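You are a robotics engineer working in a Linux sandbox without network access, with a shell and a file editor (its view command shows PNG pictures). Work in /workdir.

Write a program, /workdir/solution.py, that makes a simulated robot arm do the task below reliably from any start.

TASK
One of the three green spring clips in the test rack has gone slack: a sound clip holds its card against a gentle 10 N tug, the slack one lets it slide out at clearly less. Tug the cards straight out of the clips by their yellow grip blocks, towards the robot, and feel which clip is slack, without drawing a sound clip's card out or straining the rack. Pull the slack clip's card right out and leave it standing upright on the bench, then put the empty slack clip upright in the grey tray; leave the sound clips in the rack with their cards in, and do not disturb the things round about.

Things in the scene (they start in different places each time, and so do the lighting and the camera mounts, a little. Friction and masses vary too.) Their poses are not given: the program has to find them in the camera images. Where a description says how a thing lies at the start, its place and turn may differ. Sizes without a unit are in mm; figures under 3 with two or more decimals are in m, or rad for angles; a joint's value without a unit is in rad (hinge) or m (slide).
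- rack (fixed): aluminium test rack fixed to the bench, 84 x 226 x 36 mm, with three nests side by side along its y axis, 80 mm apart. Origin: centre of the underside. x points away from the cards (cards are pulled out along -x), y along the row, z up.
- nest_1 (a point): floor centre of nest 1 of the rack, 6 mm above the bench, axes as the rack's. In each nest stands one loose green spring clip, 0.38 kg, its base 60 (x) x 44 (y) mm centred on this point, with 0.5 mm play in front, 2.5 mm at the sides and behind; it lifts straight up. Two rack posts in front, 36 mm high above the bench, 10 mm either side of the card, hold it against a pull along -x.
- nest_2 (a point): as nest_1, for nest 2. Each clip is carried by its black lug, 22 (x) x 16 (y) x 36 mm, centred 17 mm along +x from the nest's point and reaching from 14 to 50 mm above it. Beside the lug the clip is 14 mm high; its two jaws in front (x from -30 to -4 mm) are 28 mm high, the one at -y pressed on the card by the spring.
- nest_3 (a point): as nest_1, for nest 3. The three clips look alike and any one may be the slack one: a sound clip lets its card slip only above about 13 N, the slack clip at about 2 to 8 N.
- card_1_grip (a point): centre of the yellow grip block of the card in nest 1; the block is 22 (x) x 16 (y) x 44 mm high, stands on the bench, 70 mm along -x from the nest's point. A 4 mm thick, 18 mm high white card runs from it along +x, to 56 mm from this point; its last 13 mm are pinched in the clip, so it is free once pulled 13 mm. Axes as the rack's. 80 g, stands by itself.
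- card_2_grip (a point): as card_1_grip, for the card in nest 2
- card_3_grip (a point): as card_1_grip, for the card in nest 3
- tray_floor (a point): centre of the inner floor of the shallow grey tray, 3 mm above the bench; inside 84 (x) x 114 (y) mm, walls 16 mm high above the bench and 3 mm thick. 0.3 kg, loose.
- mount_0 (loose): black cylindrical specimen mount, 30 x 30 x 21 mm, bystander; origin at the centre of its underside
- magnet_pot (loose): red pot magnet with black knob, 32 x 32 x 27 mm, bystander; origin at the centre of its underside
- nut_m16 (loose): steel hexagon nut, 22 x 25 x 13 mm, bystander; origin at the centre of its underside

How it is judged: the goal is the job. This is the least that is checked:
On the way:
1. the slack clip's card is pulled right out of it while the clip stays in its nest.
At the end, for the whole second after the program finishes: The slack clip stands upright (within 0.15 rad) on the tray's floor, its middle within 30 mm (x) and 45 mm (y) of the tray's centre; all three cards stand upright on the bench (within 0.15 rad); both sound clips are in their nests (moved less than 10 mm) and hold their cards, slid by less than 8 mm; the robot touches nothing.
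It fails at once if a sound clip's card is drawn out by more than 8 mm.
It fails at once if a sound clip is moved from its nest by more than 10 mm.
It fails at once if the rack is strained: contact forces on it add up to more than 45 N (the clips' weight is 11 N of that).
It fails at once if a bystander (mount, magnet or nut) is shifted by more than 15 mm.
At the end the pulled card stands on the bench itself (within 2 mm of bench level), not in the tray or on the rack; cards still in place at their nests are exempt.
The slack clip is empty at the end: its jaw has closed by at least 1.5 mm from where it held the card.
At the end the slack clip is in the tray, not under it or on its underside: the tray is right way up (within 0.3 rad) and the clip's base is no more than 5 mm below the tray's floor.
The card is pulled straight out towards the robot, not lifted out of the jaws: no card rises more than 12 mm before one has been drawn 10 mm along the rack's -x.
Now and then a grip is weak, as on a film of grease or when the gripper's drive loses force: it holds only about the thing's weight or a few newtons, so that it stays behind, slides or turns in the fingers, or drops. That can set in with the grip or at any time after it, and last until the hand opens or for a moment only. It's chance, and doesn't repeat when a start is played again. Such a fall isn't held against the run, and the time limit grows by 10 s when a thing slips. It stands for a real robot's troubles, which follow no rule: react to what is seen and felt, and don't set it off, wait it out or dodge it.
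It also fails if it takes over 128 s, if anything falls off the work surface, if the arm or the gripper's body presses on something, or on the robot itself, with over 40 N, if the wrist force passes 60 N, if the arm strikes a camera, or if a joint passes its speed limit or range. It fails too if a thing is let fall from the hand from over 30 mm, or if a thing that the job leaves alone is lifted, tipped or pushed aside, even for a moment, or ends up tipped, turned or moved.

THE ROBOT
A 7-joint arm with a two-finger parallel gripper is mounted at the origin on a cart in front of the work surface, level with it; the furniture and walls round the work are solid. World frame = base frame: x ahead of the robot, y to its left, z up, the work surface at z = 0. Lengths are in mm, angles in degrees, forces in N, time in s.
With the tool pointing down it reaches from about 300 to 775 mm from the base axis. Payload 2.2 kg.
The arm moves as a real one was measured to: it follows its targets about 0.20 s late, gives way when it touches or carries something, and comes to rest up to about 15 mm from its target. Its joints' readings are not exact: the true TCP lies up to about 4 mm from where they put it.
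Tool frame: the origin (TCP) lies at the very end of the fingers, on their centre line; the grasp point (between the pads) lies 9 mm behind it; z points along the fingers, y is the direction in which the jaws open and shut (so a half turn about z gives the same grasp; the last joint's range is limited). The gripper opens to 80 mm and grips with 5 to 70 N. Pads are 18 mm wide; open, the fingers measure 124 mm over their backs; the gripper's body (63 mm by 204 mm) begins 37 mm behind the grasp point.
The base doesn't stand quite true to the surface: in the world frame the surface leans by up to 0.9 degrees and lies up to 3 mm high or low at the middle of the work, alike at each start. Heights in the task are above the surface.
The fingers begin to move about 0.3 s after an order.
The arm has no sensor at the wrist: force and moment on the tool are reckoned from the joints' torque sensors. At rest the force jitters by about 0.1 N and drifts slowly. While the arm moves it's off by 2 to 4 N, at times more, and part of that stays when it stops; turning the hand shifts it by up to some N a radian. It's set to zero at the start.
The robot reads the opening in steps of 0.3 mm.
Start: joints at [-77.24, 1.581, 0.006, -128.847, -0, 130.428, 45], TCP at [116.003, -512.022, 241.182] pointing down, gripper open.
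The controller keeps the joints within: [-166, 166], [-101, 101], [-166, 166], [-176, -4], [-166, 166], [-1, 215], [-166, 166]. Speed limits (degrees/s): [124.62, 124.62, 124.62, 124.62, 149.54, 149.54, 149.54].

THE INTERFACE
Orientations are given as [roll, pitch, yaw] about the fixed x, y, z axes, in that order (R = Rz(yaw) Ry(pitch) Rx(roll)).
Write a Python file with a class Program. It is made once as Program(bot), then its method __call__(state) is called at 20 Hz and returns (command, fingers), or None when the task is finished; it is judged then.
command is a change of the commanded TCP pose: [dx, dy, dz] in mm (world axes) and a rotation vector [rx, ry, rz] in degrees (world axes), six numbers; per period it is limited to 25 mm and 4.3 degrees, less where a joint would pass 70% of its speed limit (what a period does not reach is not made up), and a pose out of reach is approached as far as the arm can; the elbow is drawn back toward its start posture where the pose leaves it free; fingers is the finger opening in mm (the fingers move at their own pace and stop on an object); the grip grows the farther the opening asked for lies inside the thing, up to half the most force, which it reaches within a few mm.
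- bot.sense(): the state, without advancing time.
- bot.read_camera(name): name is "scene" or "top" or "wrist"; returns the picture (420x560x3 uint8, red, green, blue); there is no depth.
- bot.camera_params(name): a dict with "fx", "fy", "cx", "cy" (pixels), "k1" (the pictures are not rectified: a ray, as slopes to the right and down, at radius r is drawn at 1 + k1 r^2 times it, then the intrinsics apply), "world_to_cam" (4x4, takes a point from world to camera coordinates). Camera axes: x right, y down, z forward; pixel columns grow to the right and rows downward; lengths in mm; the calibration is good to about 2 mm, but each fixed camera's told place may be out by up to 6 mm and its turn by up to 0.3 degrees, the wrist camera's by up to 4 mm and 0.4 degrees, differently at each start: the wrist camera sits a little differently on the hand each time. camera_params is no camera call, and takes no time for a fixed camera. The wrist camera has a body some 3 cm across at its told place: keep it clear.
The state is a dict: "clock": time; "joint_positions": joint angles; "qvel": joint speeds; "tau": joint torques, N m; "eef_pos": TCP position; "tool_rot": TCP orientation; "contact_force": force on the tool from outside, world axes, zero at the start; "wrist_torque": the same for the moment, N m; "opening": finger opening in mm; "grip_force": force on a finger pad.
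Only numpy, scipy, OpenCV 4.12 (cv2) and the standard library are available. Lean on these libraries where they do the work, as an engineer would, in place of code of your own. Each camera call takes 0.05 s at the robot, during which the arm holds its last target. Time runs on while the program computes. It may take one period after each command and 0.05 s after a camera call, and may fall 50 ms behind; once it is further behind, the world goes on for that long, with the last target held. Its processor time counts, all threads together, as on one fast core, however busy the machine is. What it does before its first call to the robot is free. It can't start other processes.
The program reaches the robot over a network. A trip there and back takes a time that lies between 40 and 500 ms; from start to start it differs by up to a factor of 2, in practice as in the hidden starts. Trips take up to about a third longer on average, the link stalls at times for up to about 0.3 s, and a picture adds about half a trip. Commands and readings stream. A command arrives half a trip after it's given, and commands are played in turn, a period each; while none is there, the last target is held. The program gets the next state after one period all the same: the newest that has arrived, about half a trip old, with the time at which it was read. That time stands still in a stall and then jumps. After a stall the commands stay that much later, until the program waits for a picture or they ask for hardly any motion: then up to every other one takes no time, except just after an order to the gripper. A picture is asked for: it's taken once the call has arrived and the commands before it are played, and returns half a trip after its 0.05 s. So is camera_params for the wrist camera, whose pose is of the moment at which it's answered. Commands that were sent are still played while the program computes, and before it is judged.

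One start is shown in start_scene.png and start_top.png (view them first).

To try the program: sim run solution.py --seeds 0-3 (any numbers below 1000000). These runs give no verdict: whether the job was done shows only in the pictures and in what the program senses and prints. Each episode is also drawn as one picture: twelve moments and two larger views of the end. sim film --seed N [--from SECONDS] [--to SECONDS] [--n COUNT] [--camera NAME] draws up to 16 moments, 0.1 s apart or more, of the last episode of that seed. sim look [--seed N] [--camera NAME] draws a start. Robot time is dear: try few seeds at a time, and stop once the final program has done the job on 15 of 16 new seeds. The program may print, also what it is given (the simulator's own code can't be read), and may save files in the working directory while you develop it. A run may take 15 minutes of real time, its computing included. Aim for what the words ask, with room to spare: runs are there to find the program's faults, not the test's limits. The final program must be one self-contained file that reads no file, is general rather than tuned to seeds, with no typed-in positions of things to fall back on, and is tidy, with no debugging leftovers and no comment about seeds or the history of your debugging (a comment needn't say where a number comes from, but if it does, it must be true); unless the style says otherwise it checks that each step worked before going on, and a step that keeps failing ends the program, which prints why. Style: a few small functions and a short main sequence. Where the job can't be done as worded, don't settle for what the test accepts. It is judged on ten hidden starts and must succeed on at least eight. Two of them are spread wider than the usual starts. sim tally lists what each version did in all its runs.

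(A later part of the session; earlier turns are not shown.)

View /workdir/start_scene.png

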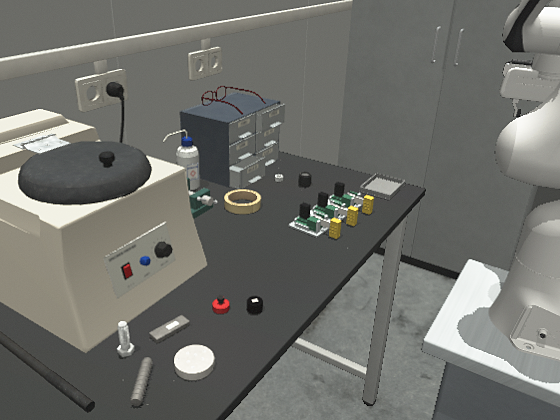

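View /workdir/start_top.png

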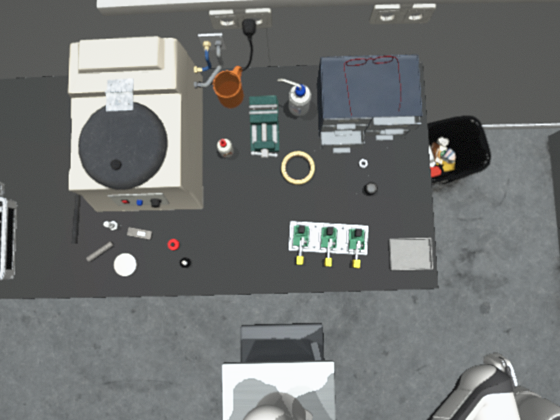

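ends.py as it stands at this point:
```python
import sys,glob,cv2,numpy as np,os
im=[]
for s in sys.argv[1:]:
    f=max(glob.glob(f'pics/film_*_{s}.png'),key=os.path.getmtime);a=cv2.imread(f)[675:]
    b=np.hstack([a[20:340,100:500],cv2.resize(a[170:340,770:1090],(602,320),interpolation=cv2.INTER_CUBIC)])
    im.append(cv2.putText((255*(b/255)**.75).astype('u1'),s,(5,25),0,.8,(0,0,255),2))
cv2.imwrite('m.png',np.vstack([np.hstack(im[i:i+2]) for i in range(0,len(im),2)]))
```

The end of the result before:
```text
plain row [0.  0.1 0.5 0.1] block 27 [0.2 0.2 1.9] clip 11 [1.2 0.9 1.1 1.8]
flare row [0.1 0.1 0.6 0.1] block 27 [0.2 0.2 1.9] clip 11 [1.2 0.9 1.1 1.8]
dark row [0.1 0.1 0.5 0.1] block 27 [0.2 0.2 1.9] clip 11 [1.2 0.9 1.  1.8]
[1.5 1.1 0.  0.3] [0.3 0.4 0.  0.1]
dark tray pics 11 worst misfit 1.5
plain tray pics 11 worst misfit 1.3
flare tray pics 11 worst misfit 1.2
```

```bash
cd /workdir; sim run solution.py --seeds 3000-3003 | grep -v -e drawn -e printed; sim run solution.py --seeds 3004-3007 | grep -v -e drawn -e printed; python3 ends.py $(seq 3000 3007)
```

View /workdir/m.png

```text
seed 3000: ran (47.33 s, 0.12 s of it while the program computed)
  peaks (forces smoothed over 0.04 s; joint_speed as a share of its limit): {'wrist_N': 5.74, 'joint_speed': 0.28}
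    Card 1 slides at 2.8 N.
    Done: clip 1 was slack and stands in the tray.
seed 3001: ran (63.14 s, 0.17 s of it while the program computed)
  peaks (forces smoothed over 0.04 s; joint_speed as a share of its limit): {'wrist_N': 6.33, 'joint_speed': 0.3}
    Card 1 slides at 3.8 N.
    The clip is not seated in the tray; taking it again.
    Done: clip 1 was slack and stands in the tray.
seed 3002: ran (95.48 s, 0.17 s of it while the program computed)
  peaks (forces smoothed over 0.04 s; joint_speed as a share of its limit): {'wrist_N': 11.17, 'joint_speed': 0.3}
    The grip on the card did not hold; gripping again.
    Card 1 holds.
    Card 2 holds.
    Card 3 slides at 3.8 N.
    Done: clip 3 was slack and stands in the tray.
seed 3003: ran (82.49 s, 0.12 s of it while the program computed)
  peaks (forces smoothed over 0.04 s; joint_speed as a share of its limit): {'wrist_N': 10.53, 'joint_speed': 0.29}
    Card 1 holds.
    Card 2 holds.
    Card 3 slides at 3.1 N.
    Done: clip 3 was slack and stands in the tray.
4 run
seed 3004: ran (92.01 s, 0.12 s of it while the program computed)
  peaks (forces smoothed over 0.04 s; joint_speed as a share of its limit): {'wrist_N': 10.86, 'joint_speed': 0.42}
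    Card 1 holds.
    Card 2 holds.
    Card 3 slides at 4.1 N.
    Done: clip 3 was slack and stands in the tray.
seed 3005: ran (49.17 s, 0.14 s of it while the program computed)
  peaks (forces smoothed over 0.04 s; joint_speed as a share of its limit): {'wrist_N': 5.94, 'joint_speed': 0.27}
    Card 1 slides at 3.6 N.
    Done: clip 1 was slack and stands in the tray.
seed 3006: ran (62.76 s, 0.17 s of it while the program computed)
  peaks (forces smoothed over 0.04 s; joint_speed as a share of its limit): {'wrist_N': 7.19, 'joint_speed': 0.31}
    Card 1 slides at 4.1 N.
    The clip is not seated in the tray; taking it again.
    Done: clip 1 was slack and stands in the tray.
seed 3007: ran (47.38 s, 0.16 s of it while the program computed)
  peaks (forces smoothed over 0.04 s; joint_speed as a share of its limit): {'wrist_N': 5.73, 'joint_speed': 0.3}
    Card 1 slides at 3.3 N.
    Done: clip 1 was slack and stands in the tray.
4 run
```

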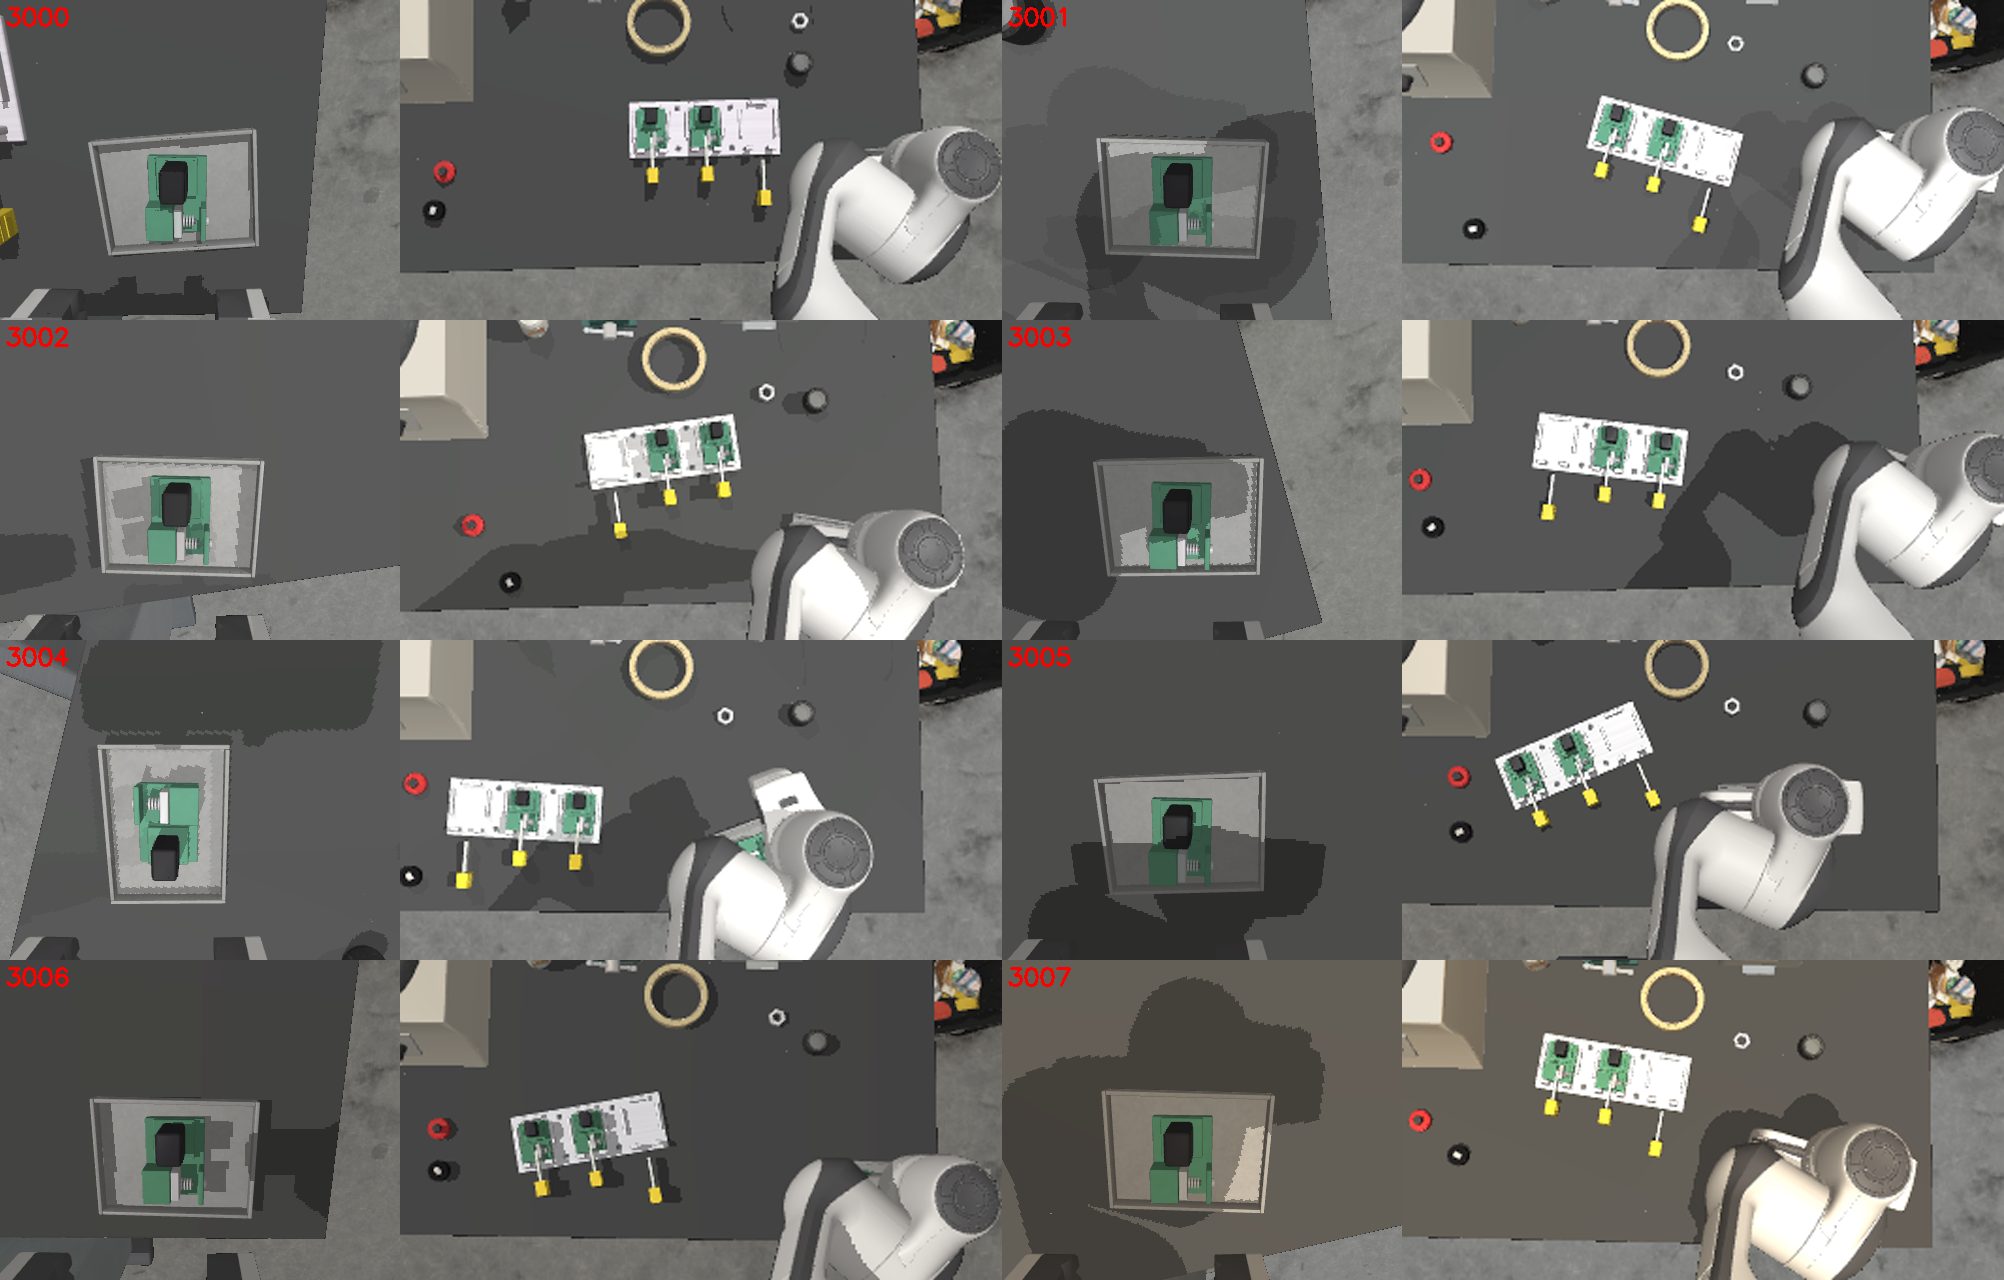

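```bash
cd /workdir; sim run solution.py --seeds 3008-3011 | grep -v -e drawn -e printed; sim run solution.py --seeds 3012-3015 | grep -v -e drawn -e printed; python3 ends.py $(seq 3008 3015); sim tally | tail -4; for s in 3001 3006; do sim film --seed $s --from 31 --to 46 --n 8 --camera wrist; done | tee out.txt; python3 -c "
import cv2,re,numpy as np
f=re.findall(r'/workdir/\S+png',open('out.txt').read());cv2.imwrite('m2.png',np.vstack([cv2.imread(x) for x in f]))"
```

View /workdir/m.png

View /workdir/m2.png

```text
seed 3008: ran (77.67 s, 0.17 s of it while the program computed)
  peaks (forces smoothed over 0.04 s; joint_speed as a share of its limit): {'wrist_N': 9.86, 'joint_speed': 0.31}
    Card 1 holds.
    Card 2 holds.
    Card 3 slides at 3.4 N.
    Done: clip 3 was slack and stands in the tray.
seed 3009: ran (87.43 s, 0.16 s of it while the program computed)
  peaks (forces smoothed over 0.04 s; joint_speed as a share of its limit): {'wrist_N': 10.47, 'joint_speed': 0.31}
    Card 1 holds.
    Card 2 holds.
    The grip on the card did not hold; gripping again.
    Card 3 slides at 4.2 N.
    Done: clip 3 was slack and stands in the tray.
seed 3010: ran (114.22 s, 0.16 s of it while the program computed)
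  peaks (forces smoothed over 0.04 s; joint_speed as a share of its limit): {'wrist_N': 10.67, 'joint_speed': 0.37}
    The grip on the card did not hold; gripping again.
    The grip on the card did not hold; gripping again.
    Card 1 holds.
    Card 2 holds.
    Card 3 slides at 3.7 N.
    Done: clip 3 was slack and stands in the tray.
seed 3011: ran (79.73 s, 0.17 s of it while the program computed)
  peaks (forces smoothed over 0.04 s; joint_speed as a share of its limit): {'wrist_N': 10.79, 'joint_speed': 0.29}
    Card 1 holds.
    Card 2 slides at 3.8 N.
    The clip is not seated in the tray; taking it again.
    Done: clip 2 was slack and stands in the tray.
4 run
seed 3012: ran (90.66 s, 0.17 s of it while the program computed)
  peaks (forces smoothed over 0.04 s; joint_speed as a share of its limit): {'wrist_N': 9.99, 'joint_speed': 0.29}
    The grip on the card did not hold; gripping again.
    Card 1 holds.
    The grip on the card did not hold; gripping again.
    Card 2 slides at 3.2 N.
    Done: clip 2 was slack and stands in the tray.
seed 3013: ran (65.44 s, 0.21 s of it while the program computed)
  peaks (forces smoothed over 0.04 s; joint_speed as a share of its limit): {'wrist_N': 8.76, 'joint_speed': 0.32}
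    Card 1 holds.
    Card 2 slides at 3.8 N.
    Done: clip 2 was slack and stands in the tray.
seed 3014: ran (52.15 s, 0.17 s of it while the program computed)
  peaks (forces smoothed over 0.04 s; joint_speed as a share of its limit): {'wrist_N': 8.38, 'joint_speed': 0.27}
    Card 1 slides at 2.5 N.
    Done: clip 1 was slack and stands in the tray.
seed 3015: ran (79.68 s, 0.24 s of it while the program computed)
  peaks (forces smoothed over 0.04 s; joint_speed as a share of its limit): {'wrist_N': 10.49, 'joint_speed': 0.31}
    Card 1 holds.
    Card 2 holds.
    Card 3 slides at 4.4 N.
    Done: clip 3 was slack and stands in the tray.
4 run
version 10, dev.py: 1 runs, on seeds 1015; peak wrist force 11 N, highest fall 0 mm, largest shift of a thing to be left alone 1 mm
version 11, solution.py: 8 runs, on seeds 2000-2007; peak wrist force 11 N, highest fall 0 mm, largest shift of a thing to be left alone 2 mm
version 12, dev.py: 1 runs, on seeds 2000; peak wrist force 10 N, highest fall 0 mm, largest shift of a thing to be left alone 1 mm
version 13, solution.py as it stands: 16 runs, on seeds 3000-3015; peak wrist force 11 N, highest fall 1 mm, largest shift of a thing to be left alone 2 mm
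picture: /workdir/pics/part_0_3001.png
picture: /workdir/pics/part_1_3006.png
```

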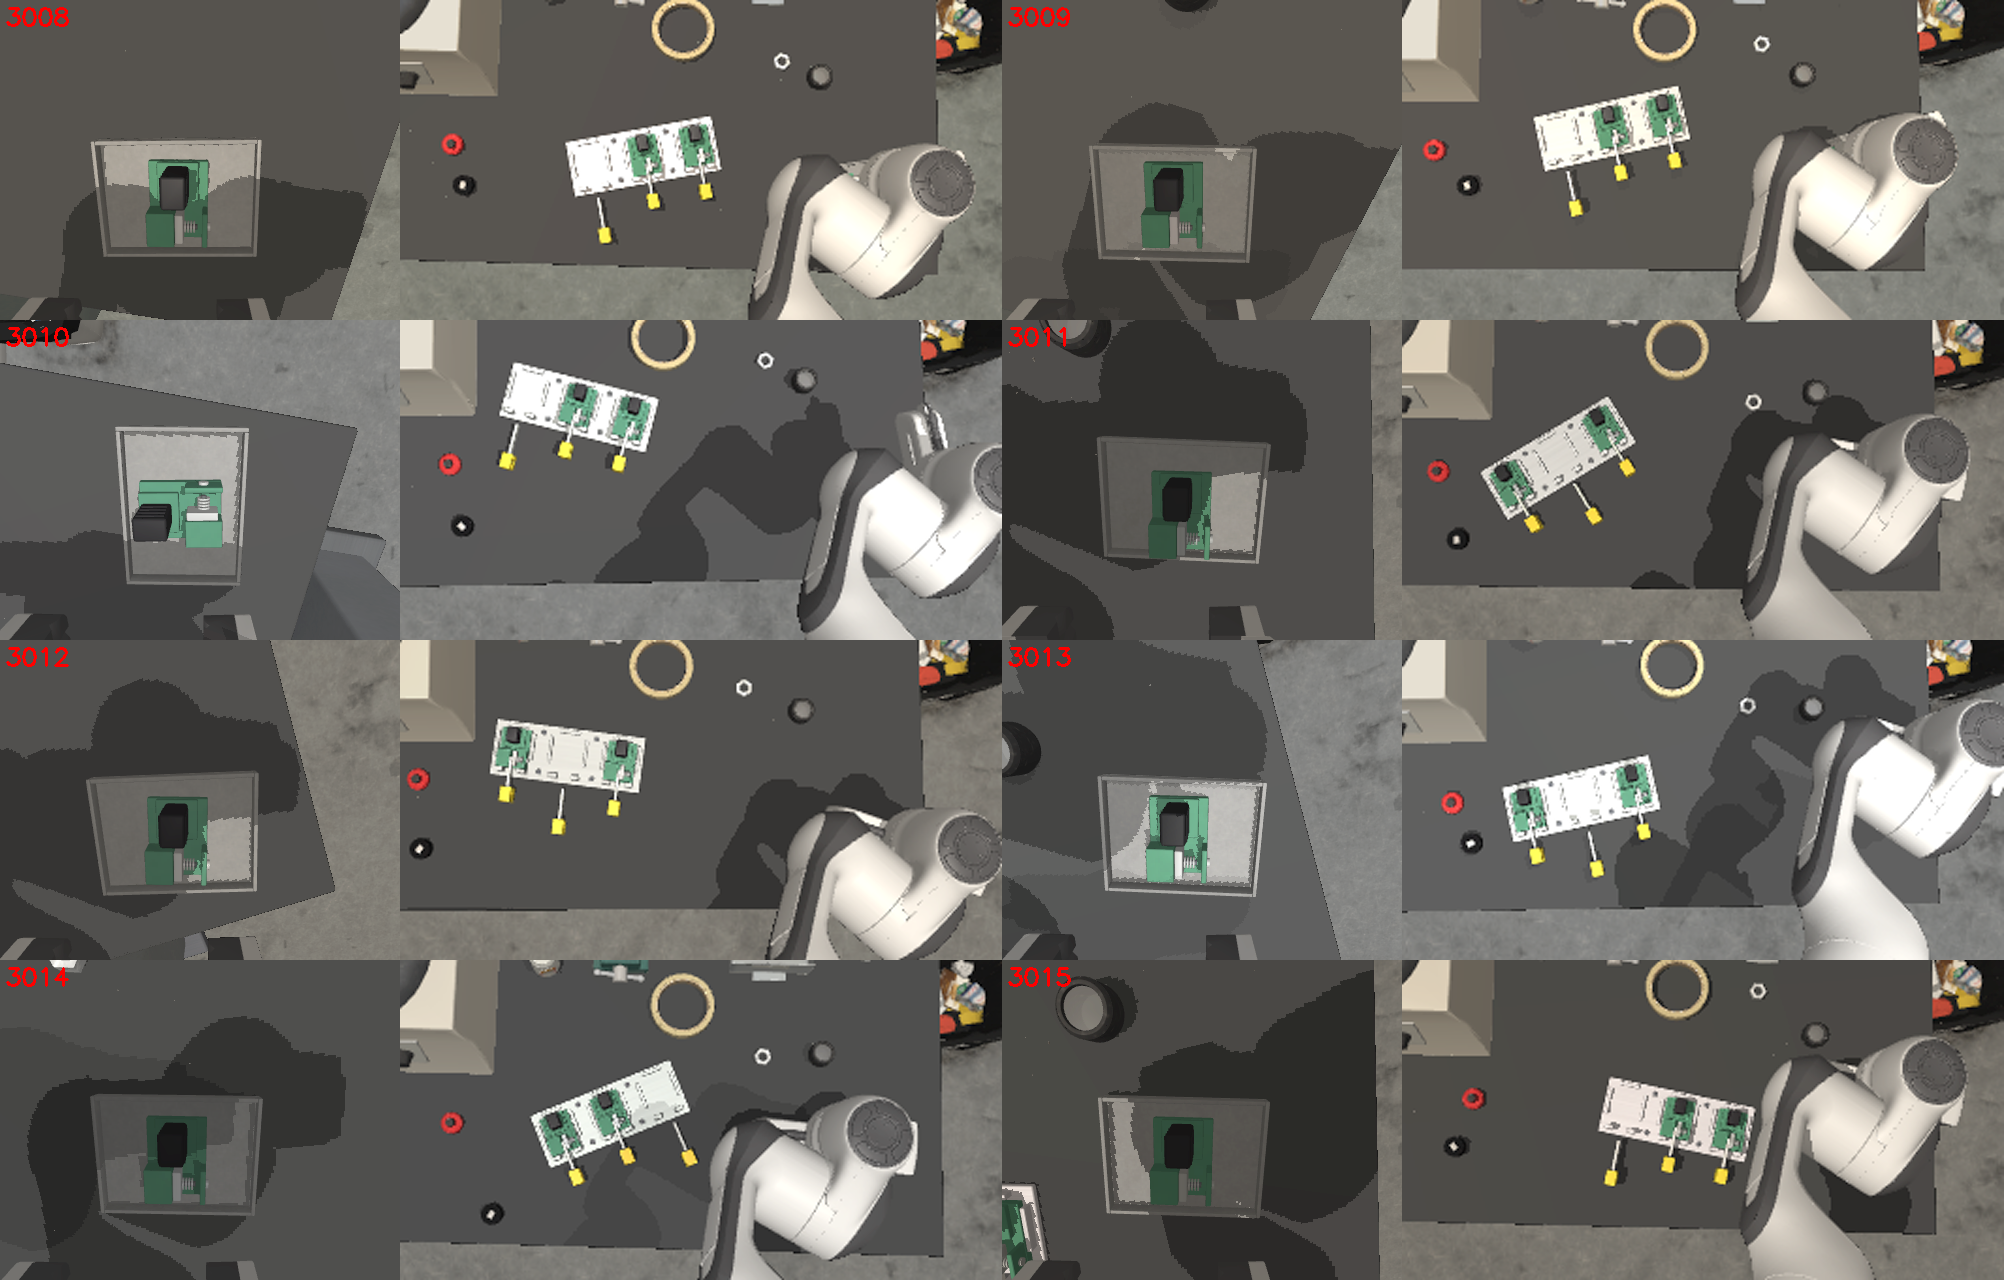

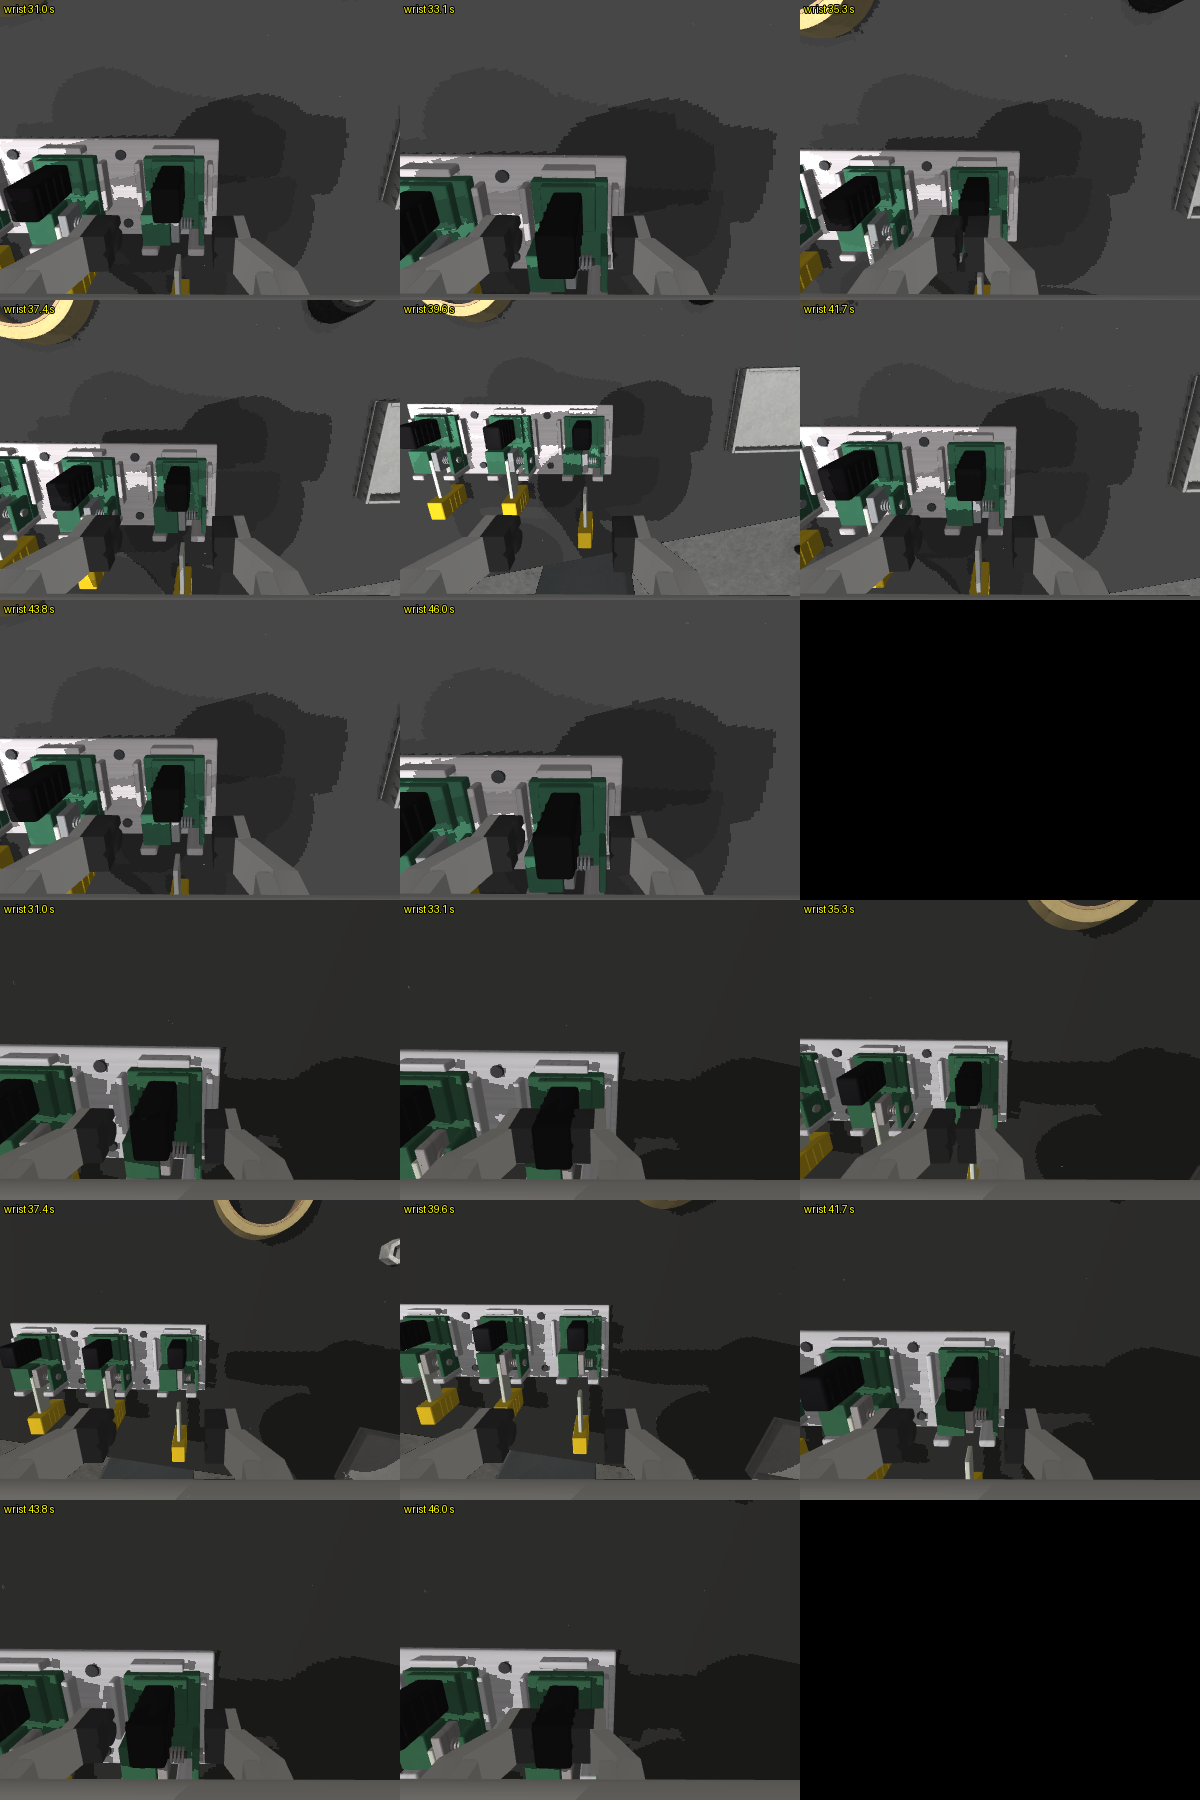

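```bash
cd /workdir; sim film --seed 3011 --from 49 --to 79 --n 12 --camera wrist | tee out.txt; python3 -c "
import cv2,re,glob,numpy as np
f=re.findall(r'/workdir/\S+png',open('out.txt').read());a=cv2.imread(f[0]);e=cv2.imread(glob.glob('pics/film_*_3011.png')[0])[675:][110:310,180:400]
e=cv2.resize(e,(660,600),interpolation=cv2.INTER_CUBIC);e=np.hstack([e,np.zeros((600,a.shape[1]-660,3),'u1')])
cv2.imwrite('m.png',(255*(np.vstack([a,e])/255)**.6).astype('u1'))"; grep -n print solution.py; wc -l solution.py
```

View /workdir/m.png

```text
picture: /workdir/pics/part_2_3011.png
450:        print("The grip on the card did not hold; gripping again.")
461:            print(f"Card {index + 1}", "holds." if np.isinf(force) else f"slides at {force:.1f} N.")
496:        print("The card stayed behind; gripping again.")
553:        print("The clip is not seated in the tray; taking it again.")
580:    print(f"Done: clip {slack + 1} was slack and stands in the tray.")
593:            print("Stopped:", reason)
594 solution.py
```

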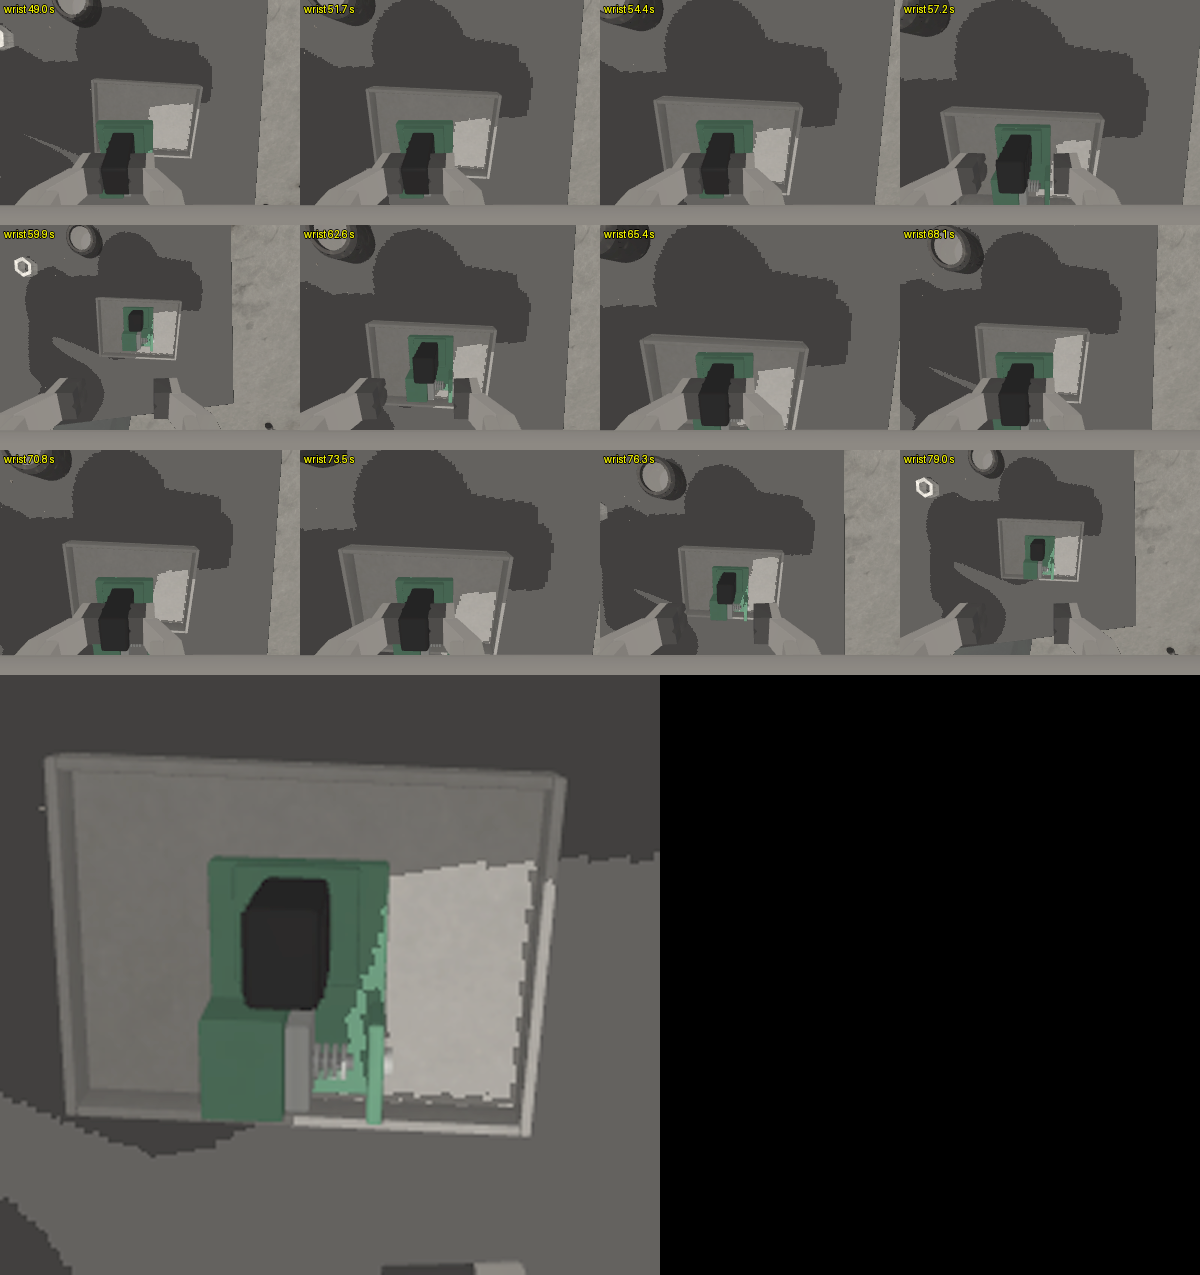

